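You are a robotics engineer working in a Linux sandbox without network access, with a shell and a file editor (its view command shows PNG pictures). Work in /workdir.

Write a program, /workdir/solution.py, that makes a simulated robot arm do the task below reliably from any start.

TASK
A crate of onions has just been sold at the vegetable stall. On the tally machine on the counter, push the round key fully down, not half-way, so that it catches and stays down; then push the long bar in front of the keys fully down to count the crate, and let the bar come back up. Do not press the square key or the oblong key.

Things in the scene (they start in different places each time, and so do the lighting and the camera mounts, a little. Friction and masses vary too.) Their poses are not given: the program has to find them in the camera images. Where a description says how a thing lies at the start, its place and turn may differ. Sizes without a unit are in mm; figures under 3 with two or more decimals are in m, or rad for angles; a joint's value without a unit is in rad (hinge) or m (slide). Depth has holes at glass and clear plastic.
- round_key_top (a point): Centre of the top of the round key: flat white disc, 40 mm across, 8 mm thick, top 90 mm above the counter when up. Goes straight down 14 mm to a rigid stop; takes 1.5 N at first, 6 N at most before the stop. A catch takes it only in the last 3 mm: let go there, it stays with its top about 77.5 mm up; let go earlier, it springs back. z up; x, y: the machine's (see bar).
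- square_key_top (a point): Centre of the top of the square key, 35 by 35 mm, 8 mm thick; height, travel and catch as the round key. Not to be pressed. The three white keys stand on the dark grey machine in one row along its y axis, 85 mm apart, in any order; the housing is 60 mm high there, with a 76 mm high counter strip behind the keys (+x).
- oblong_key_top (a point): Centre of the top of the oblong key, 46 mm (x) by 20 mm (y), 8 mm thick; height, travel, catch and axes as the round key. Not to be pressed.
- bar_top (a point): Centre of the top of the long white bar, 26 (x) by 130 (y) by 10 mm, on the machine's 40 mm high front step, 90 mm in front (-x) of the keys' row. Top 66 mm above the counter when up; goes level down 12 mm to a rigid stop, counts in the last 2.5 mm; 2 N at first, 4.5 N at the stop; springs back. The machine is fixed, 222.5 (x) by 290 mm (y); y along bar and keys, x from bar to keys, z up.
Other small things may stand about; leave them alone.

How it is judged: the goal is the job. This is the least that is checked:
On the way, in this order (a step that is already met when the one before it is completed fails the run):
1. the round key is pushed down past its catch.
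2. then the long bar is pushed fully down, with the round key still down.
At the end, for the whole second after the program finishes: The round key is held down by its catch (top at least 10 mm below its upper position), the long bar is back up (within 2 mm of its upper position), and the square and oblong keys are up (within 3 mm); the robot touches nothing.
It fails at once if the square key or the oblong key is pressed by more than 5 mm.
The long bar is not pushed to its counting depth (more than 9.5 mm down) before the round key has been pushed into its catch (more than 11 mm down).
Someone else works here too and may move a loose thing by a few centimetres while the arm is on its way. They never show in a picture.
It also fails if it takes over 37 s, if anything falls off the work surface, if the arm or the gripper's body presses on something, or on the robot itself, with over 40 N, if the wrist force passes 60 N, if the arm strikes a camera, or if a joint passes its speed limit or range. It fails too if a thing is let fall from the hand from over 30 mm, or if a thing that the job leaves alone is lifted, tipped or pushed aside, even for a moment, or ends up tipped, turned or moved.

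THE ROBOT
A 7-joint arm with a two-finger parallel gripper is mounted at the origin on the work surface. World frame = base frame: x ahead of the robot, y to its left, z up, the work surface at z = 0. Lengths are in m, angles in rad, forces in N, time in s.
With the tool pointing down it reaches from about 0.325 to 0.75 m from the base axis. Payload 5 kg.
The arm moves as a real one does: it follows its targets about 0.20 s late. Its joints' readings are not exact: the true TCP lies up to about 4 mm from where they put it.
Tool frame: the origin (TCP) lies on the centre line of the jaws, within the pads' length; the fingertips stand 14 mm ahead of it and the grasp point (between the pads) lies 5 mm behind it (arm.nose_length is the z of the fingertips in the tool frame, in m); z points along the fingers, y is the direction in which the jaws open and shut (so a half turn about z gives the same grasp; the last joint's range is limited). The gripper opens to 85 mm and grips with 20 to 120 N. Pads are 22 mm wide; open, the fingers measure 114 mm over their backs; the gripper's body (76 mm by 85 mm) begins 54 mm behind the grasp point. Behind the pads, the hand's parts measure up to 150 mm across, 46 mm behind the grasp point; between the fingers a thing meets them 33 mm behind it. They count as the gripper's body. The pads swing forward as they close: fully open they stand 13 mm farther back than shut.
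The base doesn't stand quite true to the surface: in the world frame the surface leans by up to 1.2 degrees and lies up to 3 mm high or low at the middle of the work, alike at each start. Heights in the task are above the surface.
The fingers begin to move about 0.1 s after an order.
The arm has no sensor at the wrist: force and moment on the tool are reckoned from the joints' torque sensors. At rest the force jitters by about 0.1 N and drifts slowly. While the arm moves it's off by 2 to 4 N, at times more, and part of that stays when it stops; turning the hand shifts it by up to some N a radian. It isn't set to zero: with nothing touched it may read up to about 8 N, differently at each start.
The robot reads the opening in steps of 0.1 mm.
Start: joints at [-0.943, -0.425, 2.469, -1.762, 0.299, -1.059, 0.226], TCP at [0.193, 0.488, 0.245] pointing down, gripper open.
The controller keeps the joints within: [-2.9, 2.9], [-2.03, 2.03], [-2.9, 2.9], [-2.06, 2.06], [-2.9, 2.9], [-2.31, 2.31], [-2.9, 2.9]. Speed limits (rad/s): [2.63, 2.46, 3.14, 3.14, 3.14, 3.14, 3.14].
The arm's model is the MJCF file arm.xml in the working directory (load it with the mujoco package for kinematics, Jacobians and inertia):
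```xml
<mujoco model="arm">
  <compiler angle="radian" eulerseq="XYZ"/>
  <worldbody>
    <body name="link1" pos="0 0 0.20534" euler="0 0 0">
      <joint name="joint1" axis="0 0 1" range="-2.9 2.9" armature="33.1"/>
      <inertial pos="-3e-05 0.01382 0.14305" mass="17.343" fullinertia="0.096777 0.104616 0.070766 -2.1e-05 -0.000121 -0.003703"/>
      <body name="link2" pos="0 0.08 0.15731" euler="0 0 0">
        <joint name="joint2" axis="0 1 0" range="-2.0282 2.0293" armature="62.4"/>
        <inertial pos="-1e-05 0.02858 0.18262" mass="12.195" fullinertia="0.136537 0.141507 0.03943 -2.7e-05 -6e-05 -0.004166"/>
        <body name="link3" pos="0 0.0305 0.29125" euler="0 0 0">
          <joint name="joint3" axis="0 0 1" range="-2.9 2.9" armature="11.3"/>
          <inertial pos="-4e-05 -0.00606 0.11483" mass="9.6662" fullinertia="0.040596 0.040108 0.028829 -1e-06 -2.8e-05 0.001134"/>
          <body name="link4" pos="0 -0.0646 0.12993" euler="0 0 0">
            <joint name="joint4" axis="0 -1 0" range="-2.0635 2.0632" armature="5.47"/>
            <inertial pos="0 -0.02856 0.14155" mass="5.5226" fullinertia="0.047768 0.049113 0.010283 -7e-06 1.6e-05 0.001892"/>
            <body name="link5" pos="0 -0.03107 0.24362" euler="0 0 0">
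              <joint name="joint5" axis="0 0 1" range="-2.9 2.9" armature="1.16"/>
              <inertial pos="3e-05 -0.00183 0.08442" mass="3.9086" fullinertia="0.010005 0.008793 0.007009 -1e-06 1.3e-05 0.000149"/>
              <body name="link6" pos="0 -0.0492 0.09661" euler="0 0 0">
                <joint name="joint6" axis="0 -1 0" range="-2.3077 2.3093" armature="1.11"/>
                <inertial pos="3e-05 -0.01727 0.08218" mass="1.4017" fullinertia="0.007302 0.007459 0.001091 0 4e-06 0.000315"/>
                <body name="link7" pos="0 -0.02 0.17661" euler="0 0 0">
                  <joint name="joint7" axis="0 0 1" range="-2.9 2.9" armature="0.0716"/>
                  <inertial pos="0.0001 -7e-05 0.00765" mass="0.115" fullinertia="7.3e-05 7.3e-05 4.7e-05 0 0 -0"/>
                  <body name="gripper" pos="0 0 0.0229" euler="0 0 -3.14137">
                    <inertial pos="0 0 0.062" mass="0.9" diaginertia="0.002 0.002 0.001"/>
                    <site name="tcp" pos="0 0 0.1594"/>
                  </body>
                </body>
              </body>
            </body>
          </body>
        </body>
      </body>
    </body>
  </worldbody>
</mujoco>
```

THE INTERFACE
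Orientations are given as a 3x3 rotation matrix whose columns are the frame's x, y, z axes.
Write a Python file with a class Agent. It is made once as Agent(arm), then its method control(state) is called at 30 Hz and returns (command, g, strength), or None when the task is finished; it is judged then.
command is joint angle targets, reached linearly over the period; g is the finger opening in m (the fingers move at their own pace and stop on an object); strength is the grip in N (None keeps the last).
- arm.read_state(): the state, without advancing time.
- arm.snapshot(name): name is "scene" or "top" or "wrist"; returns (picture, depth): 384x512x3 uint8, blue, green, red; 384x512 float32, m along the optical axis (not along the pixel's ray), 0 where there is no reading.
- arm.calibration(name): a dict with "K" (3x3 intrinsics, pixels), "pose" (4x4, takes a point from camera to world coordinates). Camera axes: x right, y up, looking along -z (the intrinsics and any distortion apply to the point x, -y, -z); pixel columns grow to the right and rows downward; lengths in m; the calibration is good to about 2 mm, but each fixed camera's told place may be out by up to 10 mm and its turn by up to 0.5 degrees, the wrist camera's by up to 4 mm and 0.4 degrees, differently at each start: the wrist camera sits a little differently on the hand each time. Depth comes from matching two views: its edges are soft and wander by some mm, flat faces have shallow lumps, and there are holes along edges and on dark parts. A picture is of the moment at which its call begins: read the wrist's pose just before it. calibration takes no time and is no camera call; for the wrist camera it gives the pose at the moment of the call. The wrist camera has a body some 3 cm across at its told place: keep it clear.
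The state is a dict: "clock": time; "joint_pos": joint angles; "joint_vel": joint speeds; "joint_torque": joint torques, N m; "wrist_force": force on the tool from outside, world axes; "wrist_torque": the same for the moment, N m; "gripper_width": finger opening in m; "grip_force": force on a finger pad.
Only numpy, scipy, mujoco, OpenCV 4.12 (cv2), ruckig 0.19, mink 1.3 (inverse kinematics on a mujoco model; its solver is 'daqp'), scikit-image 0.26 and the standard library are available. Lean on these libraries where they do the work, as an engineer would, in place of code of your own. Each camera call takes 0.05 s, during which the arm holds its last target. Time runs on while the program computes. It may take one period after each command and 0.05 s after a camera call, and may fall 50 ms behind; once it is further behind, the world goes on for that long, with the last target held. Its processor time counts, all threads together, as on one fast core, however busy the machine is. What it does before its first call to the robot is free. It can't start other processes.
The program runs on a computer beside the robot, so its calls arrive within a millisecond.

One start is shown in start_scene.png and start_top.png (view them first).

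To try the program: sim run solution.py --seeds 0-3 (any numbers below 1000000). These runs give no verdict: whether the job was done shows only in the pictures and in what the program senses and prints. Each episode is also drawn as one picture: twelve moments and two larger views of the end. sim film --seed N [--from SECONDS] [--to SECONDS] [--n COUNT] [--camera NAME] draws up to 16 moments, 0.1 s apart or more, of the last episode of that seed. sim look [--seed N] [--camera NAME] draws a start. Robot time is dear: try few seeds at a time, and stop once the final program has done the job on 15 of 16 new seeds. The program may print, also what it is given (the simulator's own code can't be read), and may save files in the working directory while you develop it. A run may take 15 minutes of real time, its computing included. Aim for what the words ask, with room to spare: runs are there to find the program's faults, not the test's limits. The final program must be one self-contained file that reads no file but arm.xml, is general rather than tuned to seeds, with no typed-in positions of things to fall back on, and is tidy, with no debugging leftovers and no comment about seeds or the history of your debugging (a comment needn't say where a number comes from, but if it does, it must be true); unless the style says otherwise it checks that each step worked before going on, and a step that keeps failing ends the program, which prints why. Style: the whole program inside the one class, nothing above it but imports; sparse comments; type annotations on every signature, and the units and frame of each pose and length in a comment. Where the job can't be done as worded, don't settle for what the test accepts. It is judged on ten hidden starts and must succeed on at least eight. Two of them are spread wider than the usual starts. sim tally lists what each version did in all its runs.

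View /workdir/start_scene.png

View /workdir/start_top.png

```bash
cd /workdir; ls -la; sim --help; cat arm.xml | head -5; nproc
```

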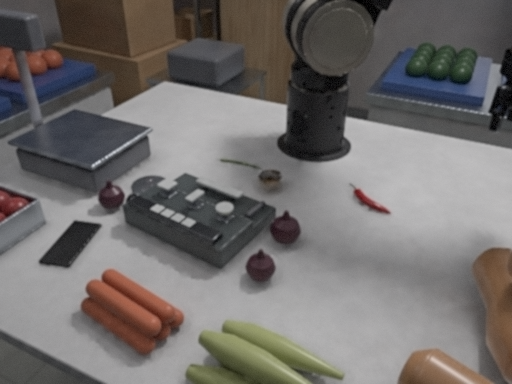

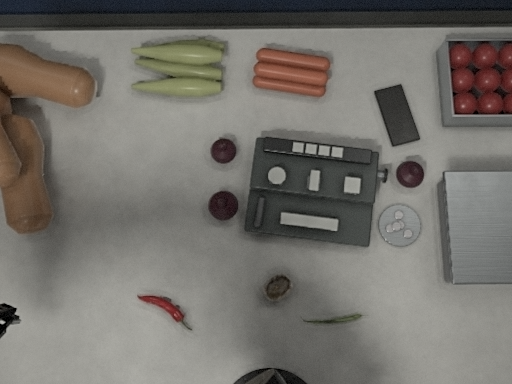

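```text
total 512
drwxr-xr-x  3 agent agent   4096 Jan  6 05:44 .
drwxr-xr-x 23 root  root    4096 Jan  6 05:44 ..
-rw-r--r--  1 agent agent   2433 Jan  1  1970 arm.xml
drwxr-xr-x  2 agent agent   4096 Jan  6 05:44 pics
-rw-r--r--  1 agent agent 255268 Jan  1  1970 start_scene.png
-rw-r--r--  1 agent agent 247276 Jan  1  1970 start_top.png
usage: sim [-h] {run,look,film,tally} ...

positional arguments:
  {run,look,film,tally}

options:
  -h, --help            show this help message and exit
<mujoco model="arm">
  <compiler angle="radian" eulerseq="XYZ"/>
  <worldbody>
    <body name="link1" pos="0 0 0.20534" euler="0 0 0">
      <joint name="joint1" axis="0 0 1" range="-2.9 2.9" armature="33.1"/>
4
```

```bash
cd /workdir; sim run --help; sim look --help; sim film --help; mkdir -p data; cat > probe.py <<'E'
import numpy as np, pickle, time, os
class Agent:
    def __init__(s, arm):
        s.arm=arm
        d={}
        for n in ("top","scene","wrist"):
            c=arm.calibration(n); d[n]=(*arm.snapshot(n),c)
        d['state']=arm.read_state()
        k=len(os.listdir('/workdir/data'))
        pickle.dump(d,open(f'/workdir/data/s{k}.pkl','wb'))
        if k==0:
            print(d['state'],[d[n][2] for n in ("top","scene","wrist")],arm.nose_length,dir(arm))
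    def control(s,state): return None
E
sim run probe.py --seeds 0-5; ls data pics
```

```text
usage: sim run [-h] [--seeds SEEDS] [--film] program

positional arguments:
  program

options:
  -h, --help     show this help message and exit
  --seeds SEEDS
  --film
usage: sim look [-h] [--seed SEED] [--camera CAMERA]

options:
  -h, --help       show this help message and exit
  --seed SEED
  --camera CAMERA
usage: sim film [-h] [--seed SEED] [--from START] [--to STOP] [--n N]
                [--camera CAMERA]

options:
  -h, --help       show this help message and exit
  --seed SEED
  --from START
  --to STOP
  --n N
  --camera CAMERA
seed 0: ran (1.45 s)
  peaks (forces smoothed over 0.04 s; joint_speed as a share of its limit): {'wrist_N': 0.04, 'joint_speed': 0.0}
seed 1: ran (1.45 s)
  peaks (forces smoothed over 0.04 s; joint_speed as a share of its limit): {'wrist_N': 0.04, 'joint_speed': 0.0}
seed 2: ran (1.45 s)
  peaks (forces smoothed over 0.04 s; joint_speed as a share of its limit): {'wrist_N': 0.04, 'joint_speed': 0.0}
seed 3: ran (1.45 s)
  peaks (forces smoothed over 0.04 s; joint_speed as a share of its limit): {'wrist_N': 0.04, 'joint_speed': 0.0}
  printed:
    {'clock': 0.15, 'joint_pos': array([-0.94337583, -0.42533215,  2.46955541, -1.76270878,  0.29894491,
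           -1.05869887,  0.2257967 ]), 'joint_vel': array([-4.11611112e-04, -4.64949729e-04,  3.07137700e-03,  1.79330877e-03,
           -4.32168116e-04, -1.06224278e-03, -8.02961935e-05]), 'joint_torque': array([-8.98417717e-01,  5.48300734e+01, -1.12233035e+01,  2.26363808e+01,
           -1.66499574e+00, -2.62761743e-01, -1.61643471e-03]), 'wrist_force': array([0.78383028, 0.76886748, 1.55512029]), 'wrist_torque': array([ 0.09645472, -0.08127063, -0.0071296 ]), 'grip_force': 0.0, 'gripper_width': 0.085436} [{'K': array([[531.08356151,   0.        , 259.81154815],
           [  0.        , 531.08356151, 186.19673592],
           [  0.        ,   0.        ,   1.        ]]), 'pose': array([[ 0.08984469,  0.9787396 , -0.18438203,  0.28137848],
           [-0.99576519,  0.09189642,  0.00259484,  0.04788443],
           [ 0.01948372,  0.18336807,  0.98285123,  1.25718907],
           [ 0.        ,  0.        ,  0.        ,  1.        ]])}, {'K': array([[459.50362562,   0.        , 255.64291066],
           [  0.        , 459.50362562, 190.28731729],
           [  0.        ,   0.        ,   1.        ]]), 'pose': array([[-0.42582737, -0.50792627,  0.74878699,  1.27462453],
           [ 0.90473314, -0.22863773,  0.35942001,  0.38811926],
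           [-0.01135791,  0.83050328,  0.55689793,  0.65977249],
           [ 0.        ,  0.        ,  0.        ,  1.        ]])}, {'K': array([[282.5535024 ,   0.        , 256.21350865],
           [  0.        , 282.5535024 , 193.64396908],
           [  0.        ,   0.        ,   1.        ]]), 'pose': array([[ 9.30721246e-01,  3.52993420e-01,  9.56744899e-02,
             2.09368258e-01],
           [-3.65728471e-01,  8.97732358e-01,  2.45599877e-01,
             5.53545053e-01],
           [ 8.05055075e-04, -2.63575908e-01,  9.64638322e-01,
             3.74012232e-01],
           [ 0.00000000e+00,  0.00000000e+00,  0.00000000e+00,
             1.00000000e+00]])}] 0.014 ['IKError', '__class__', '__delattr__', '__dict__', '__dir__', '__doc__', '__eq__', '__format__', '__ge__', '__getattribute__', '__getstate__', '__gt__', '__hash__', '__init__', '__init_subclass__', '__le__', '__lt__', '__module__', '__ne__', '__new__', '__reduce__', '__reduce_ex__', '__repr__', '__setattr__', '__sizeof__', '__str__', '__subclasshook__', '__weakref__', 'calibration', 'nose_length', 'read_state', 'snapshot']
seed 4: ran (1.45 s)
  peaks (forces smoothed over 0.04 s; joint_speed as a share of its limit): {'wrist_N': 0.04, 'joint_speed': 0.0}
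seed 5: ran (1.45 s)
  peaks (forces smoothed over 0.04 s; joint_speed as a share of its limit): {'wrist_N': 0.04, 'joint_speed': 0.0}
6 run
data:
s0.pkl
s1.pkl
s2.pkl
s3.pkl
s4.pkl
s5.pkl

pics:
```

```bash
cd /workdir; cat > v.py <<'E'
import pickle,glob,numpy as np,cv2
rows=[]
for f in sorted(glob.glob('data/s*.pkl')):
    d=pickle.load(open(f,'rb'))
    im,dep,c=d['top']; K=c['K'];P=c['pose']
    v,u=np.mgrid[:384,:512]
    p=np.stack([(u-K[0,2])/K[0,0]*dep,-(v-K[1,2])/K[1,1]*dep,-dep],-1)@P[:3,:3].T+P[:3,3]
    h=cv2.applyColorMap(np.clip((p[...,2]+.01)/.12*255,0,255).astype(np.uint8),cv2.COLORMAP_TURBO);h[dep==0]=0
    rows.append(np.hstack([im,h,d['scene'][0]]))
    print(P[:3,3],d['scene'][2]['pose'][:3,3],K[0,0])
cv2.imwrite('a.png',np.vstack(rows[:3]));cv2.imwrite('b.png',np.vstack(rows[3:]))
cv2.imwrite('w.png',d['wrist'][0])
import mujoco
m=mujoco.MjModel.from_xml_path('arm.xml');D=mujoco.MjData(m);D.qpos[:]=d['state']['joint_pos'];mujoco.mj_kinematics(m,D)
T=np.eye(4);T[:3,:3]=D.site_xmat[0].reshape(3,3);T[:3,3]=D.site_xpos[0];print(T.round(3));print((np.linalg.inv(T)@d['wrist'][2]['pose']).round(4))
E
python v.py
```

View /workdir/a.png

View /workdir/b.png

View /workdir/w.png

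```text
[0.28137848 0.04788443 1.25718907] [1.27462453 0.38811926 0.65977249] 531.0835615052439
[0.26881331 0.06443305 1.25714166] [1.27407331 0.40263888 0.65805932] 531.0835615052439
[0.27589563 0.03700983 1.22965984] [1.25633678 0.39345802 0.67663837] 531.0835615052439
[0.25372628 0.04928702 1.24776334] [1.26019625 0.37275679 0.63458839] 531.0835615052439
[0.26560412 0.05972007 1.23795007] [1.26432802 0.38361071 0.66082553] 531.0835615052439
[0.25562944 0.03562176 1.24952211] [1.27181509 0.41202173 0.66262346] 531.0835615052439
[[ 0.367  0.93   0.     0.193]
 [ 0.93  -0.367 -0.001  0.488]
 [-0.001  0.    -1.     0.245]
 [ 0.     0.     0.     1.   ]]
[[ 1.400e-03  9.648e-01  2.629e-01  6.690e-02]
 [ 1.000e+00 -1.200e-03 -7.000e-04 -8.400e-03]
 [-3.000e-04  2.629e-01 -9.648e-01 -1.290e-01]
 [ 0.000e+00  0.000e+00  0.000e+00  1.000e+00]]
```

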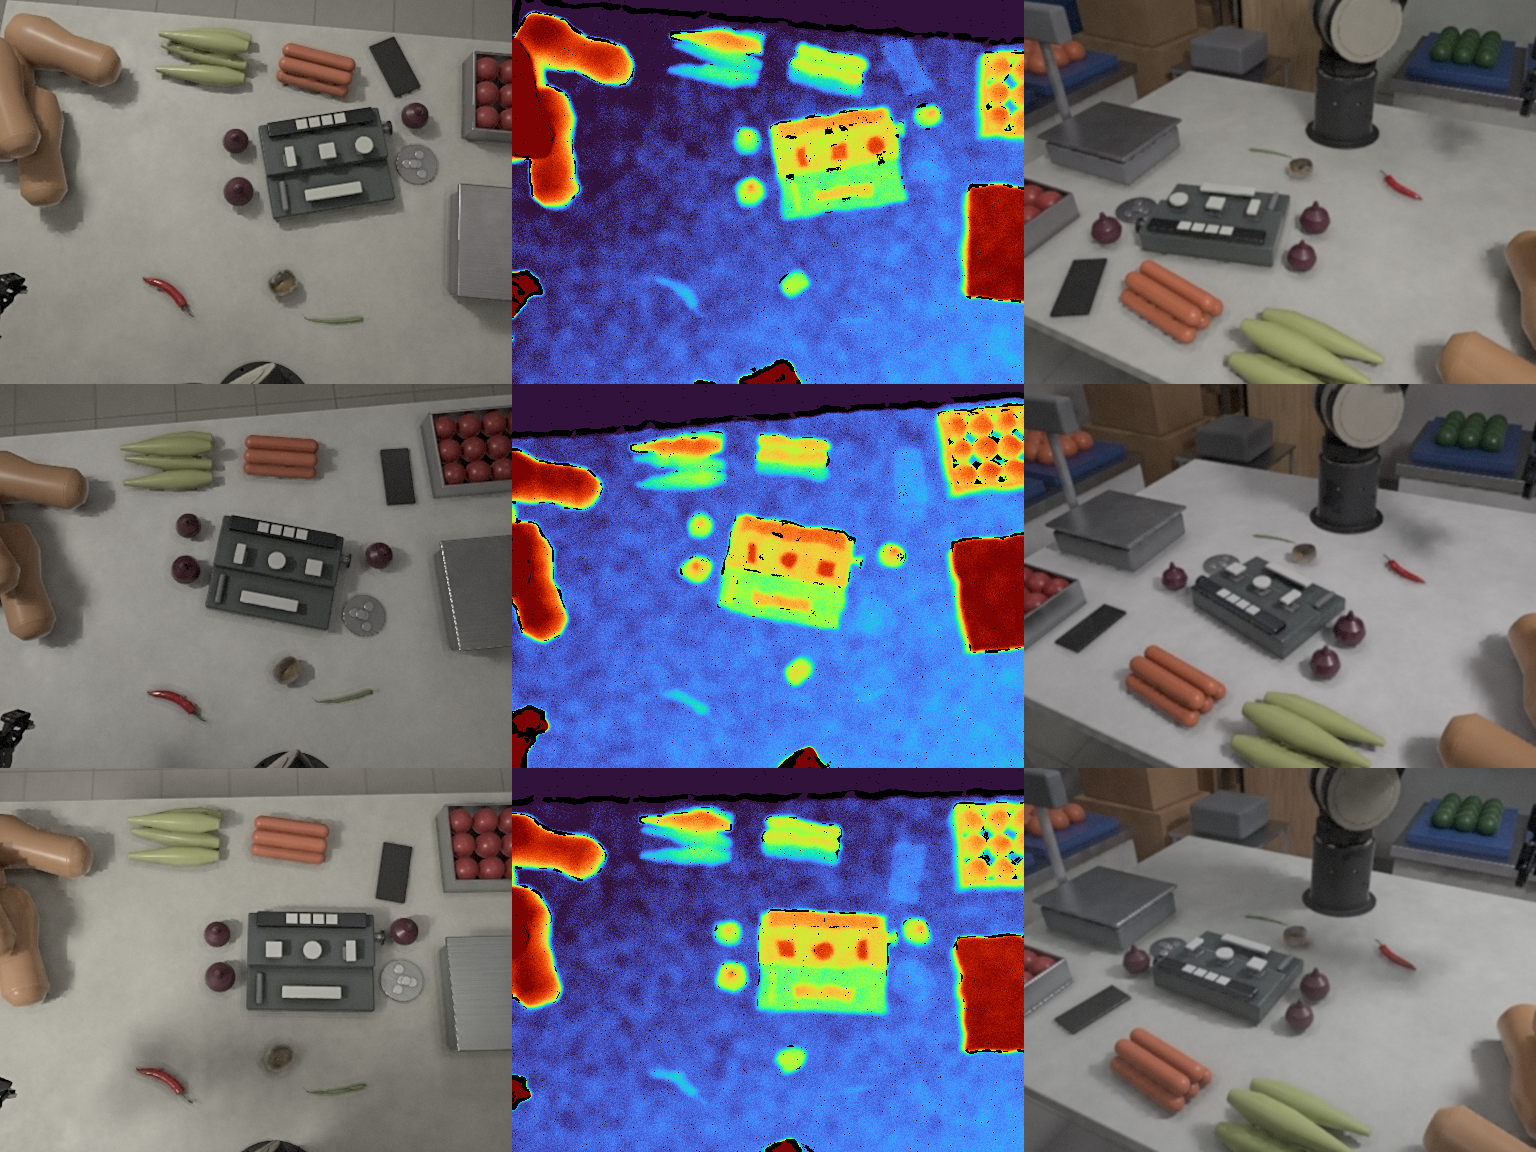

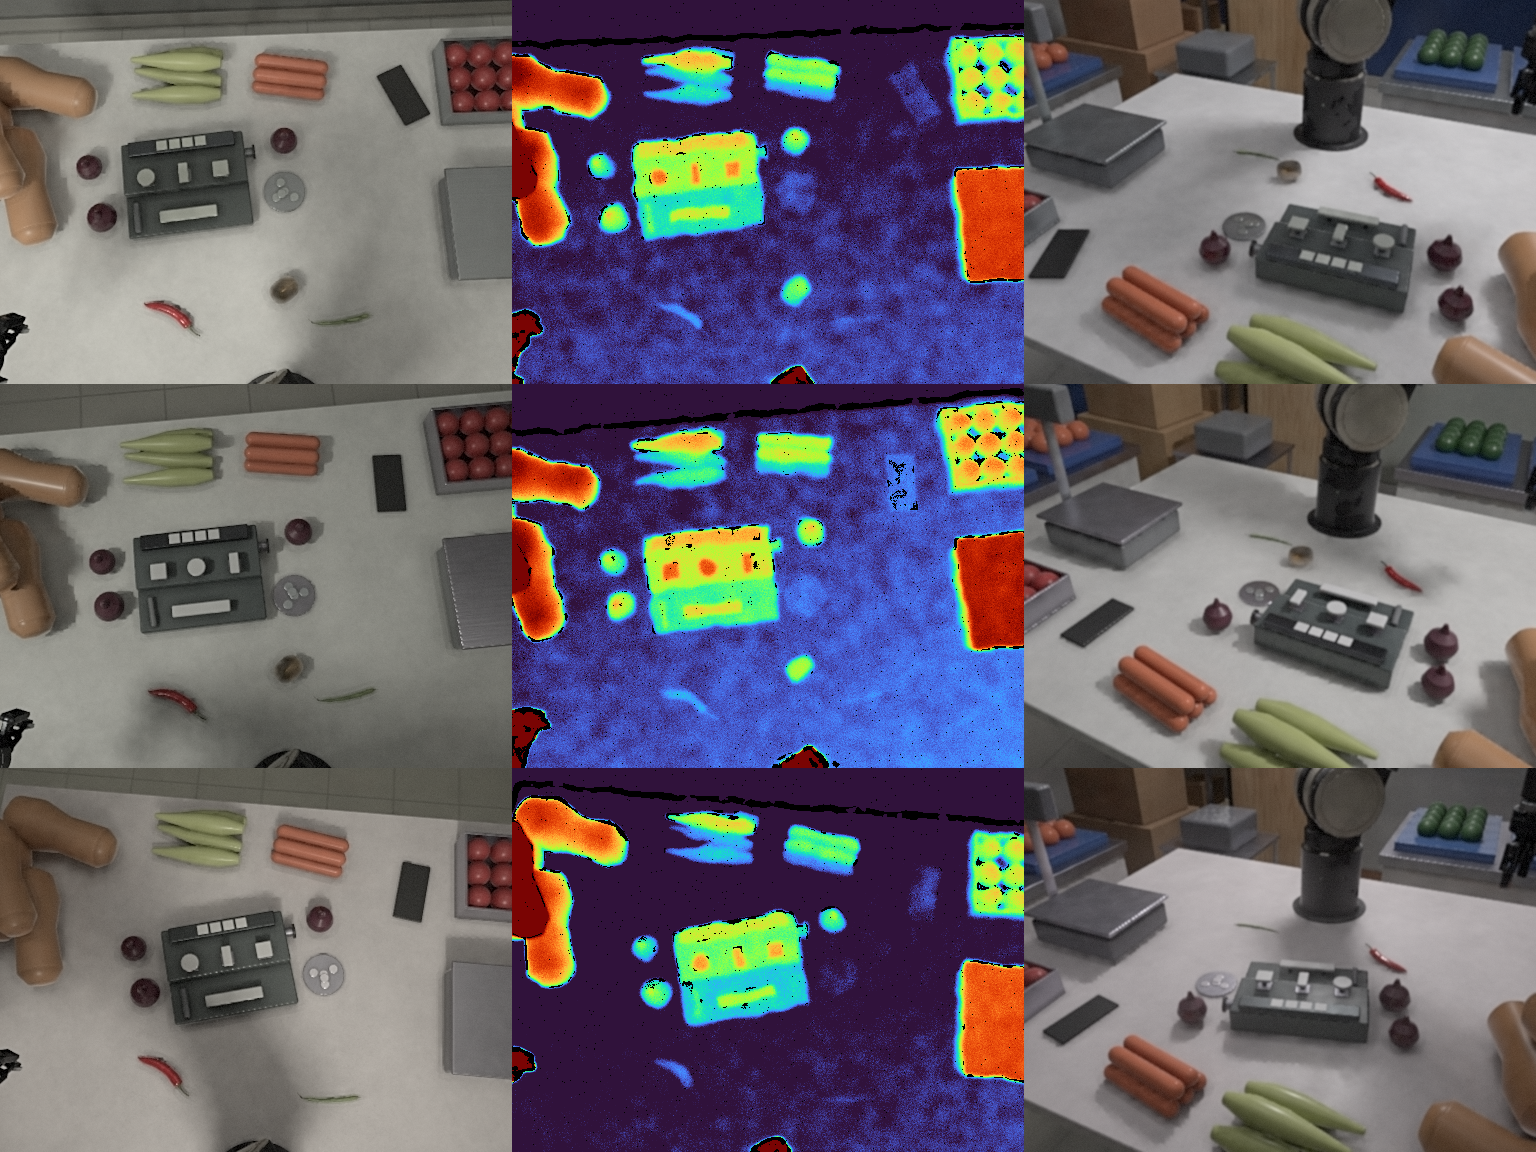

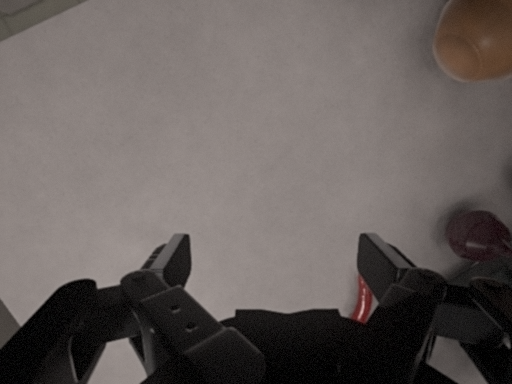

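```bash
cd /workdir; cat > solution.py <<'E'
from collections.abc import Generator
from typing import Any

import cv2
import mink
import mujoco
import numpy as np
import ruckig
from scipy.spatial.transform import Rotation


class Agent:
    """Latches the round key of the tally machine, then presses its bar.

    Units: m, rad, N, s. Points and poses are in the world frame unless noted.
    Machine frame: x from the bar to the keys, y along them, z normal to the counter.
    """

    class StepFailed(Exception):
        pass

    PERIOD = 1 / 30  # s
    ATTEMPTS = 2
    GRIP = 60.0  # N, holding the fingers shut

    # The machine; m, machine frame, heights above the counter.
    KEY_HEIGHT, KEY_TRAVEL, KEY_PITCH = 0.090, 0.014, 0.085
    BAR_HEIGHT, BAR_TRAVEL, BAR_TO_KEYS = 0.066, 0.012, 0.090
    LATCHED_DROP = 0.0125

    # Fingertip positions; m, machine frame.
    VIEW_OFFSET = np.array([-0.010, 0.0, 0.140])  # from the bar's top
    HOVER = 0.040  # above a top, for moving sideways
    STANDOFF = 0.014  # above a top, where the slow push begins
    OVERTRAVEL = 0.010  # below the expected stop, where a push gives up

    JOINT_SPEED, JOINT_ACCEL, JOINT_JERK = 1.0, 2.0, 8.0  # rad/s, rad/s^2, rad/s^3
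    FAST_PUSH, SLOW_PUSH = 0.012, 0.004  # m/s
    STOP_FORCE = 15.0  # N, more than spring and force error together

    def __init__(self, arm: Any) -> None:
        self.arm = arm
        self.model = mujoco.MjModel.from_xml_path("arm.xml")
        self.kinematics = mink.Configuration(self.model)
        self.state = arm.read_state()
        self.home = np.array(self.state["joint_pos"])  # rad
        self.target = self.home.copy()  # rad
        self.axes = np.eye(3)  # the machine's axes as columns
        self.job = self.run()

    def control(self, state: dict) -> tuple[np.ndarray, float, float] | None:
        self.state = state
        try:
            self.target = next(self.job)
        except StopIteration:
            return None
        return self.target, 0.0, self.GRIP

    # ---- The job. Generators yield one joint target (rad) per period. ----

    def run(self) -> Generator[np.ndarray, None, None]:
        try:
            rough = yield from self.locate("top")
            view = rough["bar"] + self.axes @ self.VIEW_OFFSET  # m, world
            yield from self.move(view)
            start = yield from self.locate("wrist")
            yield from self.latch_round_key(start, view)
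            yield from self.count(start, view)
            print("Done: the round key is latched and the crate is counted.")
        except self.StepFailed as reason:
            print(f"Stopped: {reason}")

    def latch_round_key(self, start: dict, view: np.ndarray) -> Generator[np.ndarray, None, None]:
        """start: the untouched tops; view: fingertip place for looking (all m, world)."""
        for _ in range(self.ATTEMPTS):
            yield from self.press(start["round"], self.KEY_TRAVEL)
            drops = yield from self.measure_drops(start, view)
            if drops["round"] > 0.7 * self.LATCHED_DROP:
                return
        raise self.StepFailed("the round key does not stay down")

    def count(self, start: dict, view: np.ndarray) -> Generator[np.ndarray, None, None]:
        """start: the untouched tops; view: fingertip place for looking (all m, world)."""
        for _ in range(self.ATTEMPTS):
            if (yield from self.press(start["bar"], self.BAR_TRAVEL)):
                break
        else:
            raise self.StepFailed("the bar did not reach its stop")
        drops = yield from self.measure_drops(start, view)
        if drops["round"] < 0.7 * self.LATCHED_DROP:
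            raise self.StepFailed("the round key came up again")
        for name in ("bar", "square", "oblong"):
            if abs(drops[name]) > 0.4 * self.LATCHED_DROP:
                raise self.StepFailed(f"'{name}' is not in its upper position")

    def press(self, top: np.ndarray, travel: float) -> Generator[np.ndarray, None, bool]:
        """Pushes top (m, world) down by travel (m); True if the stop was felt where expected."""
        up = self.axes[:, 2]
        yield from self.move(top + self.HOVER * up)
        yield from self.move(top + self.STANDOFF * up)
        yield from self.hold(0.4)
        height, force = self.STANDOFF, 0.0  # m above top; N along up
        readings = []
        while force < self.STOP_FORCE and height > -travel - self.OVERTRAVEL:
            speed = np.interp(height + travel, [0.004, 0.010], [self.SLOW_PUSH, self.FAST_PUSH])
            height -= speed * self.PERIOD
            yield self.solve(top + height * up)
            readings.append(self.state["wrist_force"] @ up)
            force = np.mean(readings[-2:]) - np.median(readings[:18])
            self.log(top, height, force)
        for _ in range(12):
            yield self.target
            self.log(top, height, self.state["wrist_force"] @ up - np.median(readings[:18]))
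        reached = (self.fingertip() - top) @ up  # m
        yield from self.move(top + self.HOVER * up)
        return force >= self.STOP_FORCE and reached < -travel + 0.007

    def log(self, *a): pass

    def measure_drops(self, start: dict, view: np.ndarray) -> Generator[np.ndarray, None, dict]:
        """How far (m) each top has sunk since start, seen again from view (m, world)."""
        yield from self.move(view)
        now = yield from self.locate("wrist")
        drops = {name: start[name][2] - now[name][2] for name in start}
        return drops

    # ---- Motion ----

    def hold(self, seconds: float) -> Generator[np.ndarray, None, None]:
        for _ in range(round(seconds / self.PERIOD)):
            yield self.target

    def move(self, tip: np.ndarray) -> Generator[np.ndarray, None, None]:
        """Takes the fingertips to tip (m, world) along a line in joint space."""
        goal = self.solve(tip)
        request, trajectory = ruckig.InputParameter(7), ruckig.Trajectory(7)
        request.current_position, request.target_position = self.target.tolist(), goal.tolist()
        request.max_velocity = [self.JOINT_SPEED] * 7
        request.max_acceleration = [self.JOINT_ACCEL] * 7
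        request.max_jerk = [self.JOINT_JERK] * 7
        request.synchronization = ruckig.Synchronization.Phase
        ruckig.Ruckig(7).calculate(request, trajectory)
        for time in np.arange(self.PERIOD, trajectory.duration, self.PERIOD):
            yield np.array(trajectory.at_time(time)[0])
        yield goal

    def solve(self, tip: np.ndarray) -> np.ndarray:
        """Joint angles (rad) with the fingertips at tip (m, world), square to the machine."""
        rotation = self.axes @ np.diag([1.0, -1.0, -1.0])
        tcp = tip - self.arm.nose_length * rotation[:, 2]
        hand = mink.FrameTask("tcp", "site", position_cost=1.0, orientation_cost=0.3, lm_damping=1.0)
        hand.set_target(mink.SE3.from_rotation_and_translation(mink.SO3.from_matrix(rotation), tcp))
        limits = [mink.ConfigurationLimit(self.model, min_distance_from_limits=0.1)]
        # Swinging the whole arm round first keeps the elbow as it is.
        self.kinematics.update(self.target)
        here = self.kinematics.get_transform_frame_to_world("tcp", "site").translation()
        guess = self.target.copy()
        guess[0] = np.clip(guess[0] + np.arctan2(tcp[1], tcp[0]) - np.arctan2(here[1], here[0]), -2.7, 2.7)
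        self.kinematics.update(guess)
        for _ in range(100):
            if np.linalg.norm(hand.compute_error(self.kinematics)) < 1e-5:
                return self.kinematics.q
            step = mink.solve_ik(self.kinematics, [hand], 1.0, "daqp", damping=1e-6, limits=limits)
            self.kinematics.integrate_inplace(step, 1.0)
        raise self.StepFailed(f"the point {tip.round(3)} is out of reach")

    def fingertip(self) -> np.ndarray:
        """Where the joint readings put the fingertips (m, world)."""
        self.kinematics.update(self.state["joint_pos"])
        tool = self.kinematics.get_transform_frame_to_world("tcp", "site")
        return tool.apply(np.array([0.0, 0.0, self.arm.nose_length]))

    # ---- Vision ----

    def locate(self, camera: str) -> Generator[np.ndarray, None, dict]:
        """Centres (m, world) of the tops of the bar and keys, by name; updates the machine's axes."""
        for _ in range(4):
            yield from self.hold(0.5 if camera == "wrist" else 0.1)
            calibration = self.arm.calibration(camera)
            picture, depth = self.arm.snapshot(camera)
            panel = self.match_panel(self.white_faces(picture, depth, calibration))
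            if panel is None:
                continue
            bar, keys = panel
            along = keys[-1]["centre"] - keys[0]["centre"]
            yaw = np.arctan2(-along[0], along[1])
            self.axes = Rotation.from_euler("z", yaw).as_matrix()
            if camera == "top":
                return {"bar": bar["centre"]}
            if tops := self.name_keys(keys):
                return {"bar": bar["centre"], **tops}
        raise self.StepFailed(f"the {camera} camera does not show the bar and the three keys clearly")

    def white_faces(self, picture: np.ndarray, depth: np.ndarray, calibration: dict) -> list[dict]:
        """Small white faces on a dark ground, taken as level.

        Each has a centre (m, world), the length, width (m) and long axis (world) of its
        bounding rectangle, and the share of that rectangle it fills.
        """
        intrinsics, pose = calibration["K"], calibration["pose"]
        eye = pose[:3, 3]  # m, world
        to_ray = pose[:3, :3] @ np.diag([1.0, -1.0, -1.0]) @ np.linalg.inv(intrinsics)
        pixels_per_m = intrinsics[0, 0] / (eye[2] - self.KEY_HEIGHT)
        wide, narrow = (np.ones((int(size * pixels_per_m) | 1,) * 2, np.uint8) for size in (0.060, 0.015))
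        white = cv2.GaussianBlur(picture.min(axis=2).astype(np.float32), (0, 0), 0.7)
        ground = cv2.morphologyEx(white, cv2.MORPH_OPEN, wide)
        peak = cv2.dilate(white, narrow)
        mask = (white > 0.4 * ground + 0.6 * peak) & (white > 1.6 * ground + 5)
        count, labels, stats, _ = cv2.connectedComponentsWithStats(mask.astype(np.uint8), connectivity=4)
        faces = []
        for label in range(1, count):
            if not 4e-4 < stats[label, cv2.CC_STAT_AREA] / pixels_per_m**2 < 6e-3:  # m^2
                continue
            blob = (labels == label).astype(np.uint8)
            inset = cv2.distanceTransform(blob, cv2.DIST_L2, 3)
            rows, columns = np.nonzero((inset > 0.5 * inset.max()) & (depth > 0))
            if len(rows) < 5:
                continue
            rays = np.column_stack([columns, rows, np.ones(len(rows))]) @ to_ray.T
            level = eye[2] + np.median(rays[:, 2] * depth[rows, columns])  # m, world z
            if not 0.02 < level < 0.13:
                continue
            contour = max(cv2.findContours(blob, cv2.RETR_EXTERNAL, cv2.CHAIN_APPROX_NONE)[0], key=len)
            rays = np.column_stack([contour[:, 0], np.ones(len(contour))]) @ to_ray.T
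            outline = (eye + rays * (level - eye[2]) / rays[:, 2:])[:, :2].astype(np.float32)  # m, world
            centre, (length, width), degrees = cv2.minAreaRect(outline)
            angle = np.radians(degrees if length >= width else degrees + 90)
            faces.append({
                "centre": np.array([*centre, level]),
                "length": max(length, width),
                "width": min(length, width),
                "axis": np.array([np.cos(angle), np.sin(angle), 0.0]),
                "fill": cv2.contourArea(outline) / max(length * width, 1e-9),
            })
        return faces

    def match_panel(self, faces: list[dict]) -> tuple[dict, list[dict]] | None:
        """The bar and the three keys, in order along the machine's y axis."""
        bars = [f for f in faces if abs(f["length"] - 0.130) < 0.02 and abs(f["width"] - 0.026) < 0.01]
        keys = [f for f in faces if 0.028 < f["length"] < 0.056 and f["width"] > 0.013]
        if len(keys) < 3:
            return None
        centres = np.array([key["centre"] for key in keys])
        for bar in bars:
            for y_axis in (bar["axis"], -bar["axis"]):
                row = bar["centre"] + self.BAR_TO_KEYS * np.cross(y_axis, [0.0, 0.0, 1.0])
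                slots = row + np.outer([-1, 0, 1], self.KEY_PITCH * y_axis)
                gaps = np.linalg.norm((slots[:, None] - centres)[..., :2], axis=2)  # m
                if gaps.min(axis=1).max() < 0.015:
                    return bar, [keys[i] for i in gaps.argmin(axis=1)]
        return None

    def name_keys(self, keys: list[dict]) -> dict | None:
        """Key centres (m, world) by shape, or None unless each shape is there once."""
        tops = {}
        for key in keys:
            if key["width"] < 0.7 * key["length"]:
                tops["oblong"] = key["centre"]
            else:
                # A disc fills pi/4 of its bounding rectangle, a square all of it.
                tops["round" if key["fill"] < 0.86 else "square"] = key["centre"]
        return tops if len(tops) == 3 else None
E
cat > off.py <<'E'
import pickle,glob,numpy as np,time
from solution import Agent
from scipy.spatial.transform import Rotation as R
np.set_printoptions(precision=3,suppress=True,linewidth=160)
class A:
    nose_length=.014
    def read_state(s): return d['state']
for f in sorted(glob.glob('data/s*.pkl')):
    d=pickle.load(open(f,'rb')); a=Agent(A())
    t=time.time();F=a.white_faces(*d['top']);p=a.match_panel(F);print(f,len(F),time.time()-t)
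    if p:
        for k in [p[0]]+p[1]: print('  ',k['centre'],round(k['length'],4),round(k['width'],4),round(k['fill'],2),k['axis'])
for x in (.33,.45,.62):
  for y in (-.3,0,.3):
    for yaw in (-.7,.7):
        a.target=a.home.copy();a.axes=R.from_euler('z',yaw).as_matrix()
        try:
            P=[]
            qs=list(a.move(np.array([x,y,.206])))
            for q in qs: a.state={'joint_pos':q};P.append(a.fingertip())
            a.target=q;P=np.array(P)
            q2=a.solve(np.array([x,y,.07])+a.axes@[.1,.085*np.sign(y),0])
            print(x,y,yaw,len(qs),q,q2,P[:,2].min().round(3))
        except Exception as e: print(x,y,yaw,e)
E
python off.py
```

```text
data/s0.pkl 19 0.05929875373840332
   [ 0.51  -0.122  0.065] 0.1302 0.0254 0.89 [-0.251  0.968  0.   ]
   [ 0.619 -0.181  0.092] 0.0388 0.0379 0.78 [-0.057  0.998  0.   ]
   [ 0.598 -0.1    0.087] 0.0352 0.0341 0.89 [-0.26   0.966  0.   ]
   [ 0.577 -0.017  0.087] 0.0447 0.0202 0.84 [0.971 0.24  0.   ]
data/s1.pkl 19 0.03664231300354004
   [0.459 0.01  0.072] 0.129 0.0256 0.88 [0.28 0.96 0.  ]
   [ 0.522 -0.097  0.095] 0.0344 0.0343 0.88 [-0.962  0.272  0.   ]
   [ 0.546 -0.015  0.095] 0.0372 0.0361 0.8 [-0.995  0.099  0.   ]
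   [0.571 0.066 0.092] 0.0449 0.0194 0.85 [-0.955  0.297  0.   ]
data/s2.pkl 10 0.021781206130981445
   [ 0.439 -0.09   0.068] 0.1283 0.0253 0.91 [0.044 0.999 0.   ]
   [ 0.525 -0.179  0.093] 0.0433 0.0198 0.91 [-0.998  0.061  0.   ]
   [ 0.529 -0.093  0.092] 0.0382 0.0375 0.77 [-0.674  0.739  0.   ]
   [ 0.532 -0.01   0.092] 0.0332 0.0315 0.99 [0.025 1.    0.   ]
data/s3.pkl 13 0.027933835983276367
   [0.464 0.206 0.057] 0.1287 0.0263 0.88 [-0.092  0.996  0.   ]
   [0.562 0.129 0.078] 0.0359 0.0346 0.87 [0.997 0.076 0.   ]
   [0.556 0.215 0.077] 0.0449 0.0208 0.85 [0.995 0.098 0.   ]
   [0.547 0.299 0.082] 0.0368 0.0364 0.81 [0.726 0.688 0.   ]
data/s4.pkl 17 0.036463022232055664
   [0.443 0.163 0.062] 0.1281 0.0253 0.88 [-0.015  1.     0.   ]
   [0.535 0.08  0.082] 0.0437 0.0201 0.88 [-0.996  0.09   0.   ]
   [0.532 0.165 0.088] 0.0378 0.0363 0.79 [0.1   0.995 0.   ]
   [0.531 0.249 0.087] 0.0343 0.0335 0.88 [-1.     0.008  0.   ]
data/s5.pkl 16 0.02547764778137207
   [0.422 0.093 0.052] 0.1292 0.0259 0.86 [-0.253  0.967  0.   ]
   [0.531 0.033 0.073] 0.0357 0.0345 0.88 [0.963 0.27  0.   ]
   [0.51  0.116 0.071] 0.046 0.0205 0.84 [0.968 0.249 0.   ]
   [0.488 0.198 0.074] 0.0384 0.0371 0.78 [0.848 0.53  0.   ]
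0.33 -0.3 -0.7 the point [ 0.352 -0.429  0.07 ] is out of reach
0.33 -0.3 0.7 the point [ 0.33  -0.3    0.206] is out of reach
0.33 0 -0.7 the point [0.33  0.    0.206] is out of reach
0.33 0 0.7 the point [0.33  0.    0.206] is out of reach
0.33 0.3 -0.7 46 [-1.124 -0.822  1.79  -1.963  0.9   -1.151  0.989] [-1.603 -1.034  2.218 -1.722  1.014 -0.94   0.887] 0.2
0.33 0.3 0.7 44 [-1.124 -0.822  1.79  -1.963  0.9   -1.151 -0.411] [-1.291 -1.095  2.149 -1.698  1.086 -1.    -0.259] 0.2
0.45 -0.3 -0.7 the point [ 0.472 -0.429  0.07 ] is out of reach
0.45 -0.3 0.7 the point [ 0.581 -0.301  0.07 ] is out of reach
0.45 0 -0.7 50 [-1.855 -0.766  1.837 -1.963  0.843 -1.11   0.315] [-2.281 -0.97   2.265 -1.8    0.974 -0.873  0.207] 0.202
0.45 0 0.7 the point [0.45  0.    0.206] is out of reach
0.45 0.3 -0.7 51 [-1.498 -0.717  2.157 -1.692  0.661 -1.102  1.157] [-1.923 -1.055  2.45  -1.327  0.714 -1.011  1.1  ] 0.206
0.45 0.3 0.7 44 [-1.635 -0.495  2.55  -1.729  0.317 -1.014  0.101] [-1.725 -0.915  2.696 -1.42   0.448 -0.908  0.145] 0.206
0.62 -0.3 -0.7 the point [ 0.62  -0.3    0.206] is out of reach
0.62 -0.3 0.7 the point [ 0.62  -0.3    0.206] is out of reach
0.62 0 -0.7 64 [-2.319 -0.778  2.406 -1.383  0.534 -1.183  0.73 ] [-2.602 -1.092  2.574 -1.113  0.57  -1.083  0.662] 0.206
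0.62 0 0.7 69 [-2.47  -0.653  2.766 -1.388  0.247 -1.148 -0.436] [-2.495 -1.017  2.8   -1.123  0.334 -1.053 -0.408] 0.206
0.62 0.3 -0.7 the point [0.751 0.301 0.07 ] is out of reach
0.62 0.3 0.7 58 [-2.097 -0.861  2.705 -1.039  0.339 -1.306 -0.043] [-2.092 -1.251  2.745 -0.623  0.389 -1.312  0.114] 0.206
```

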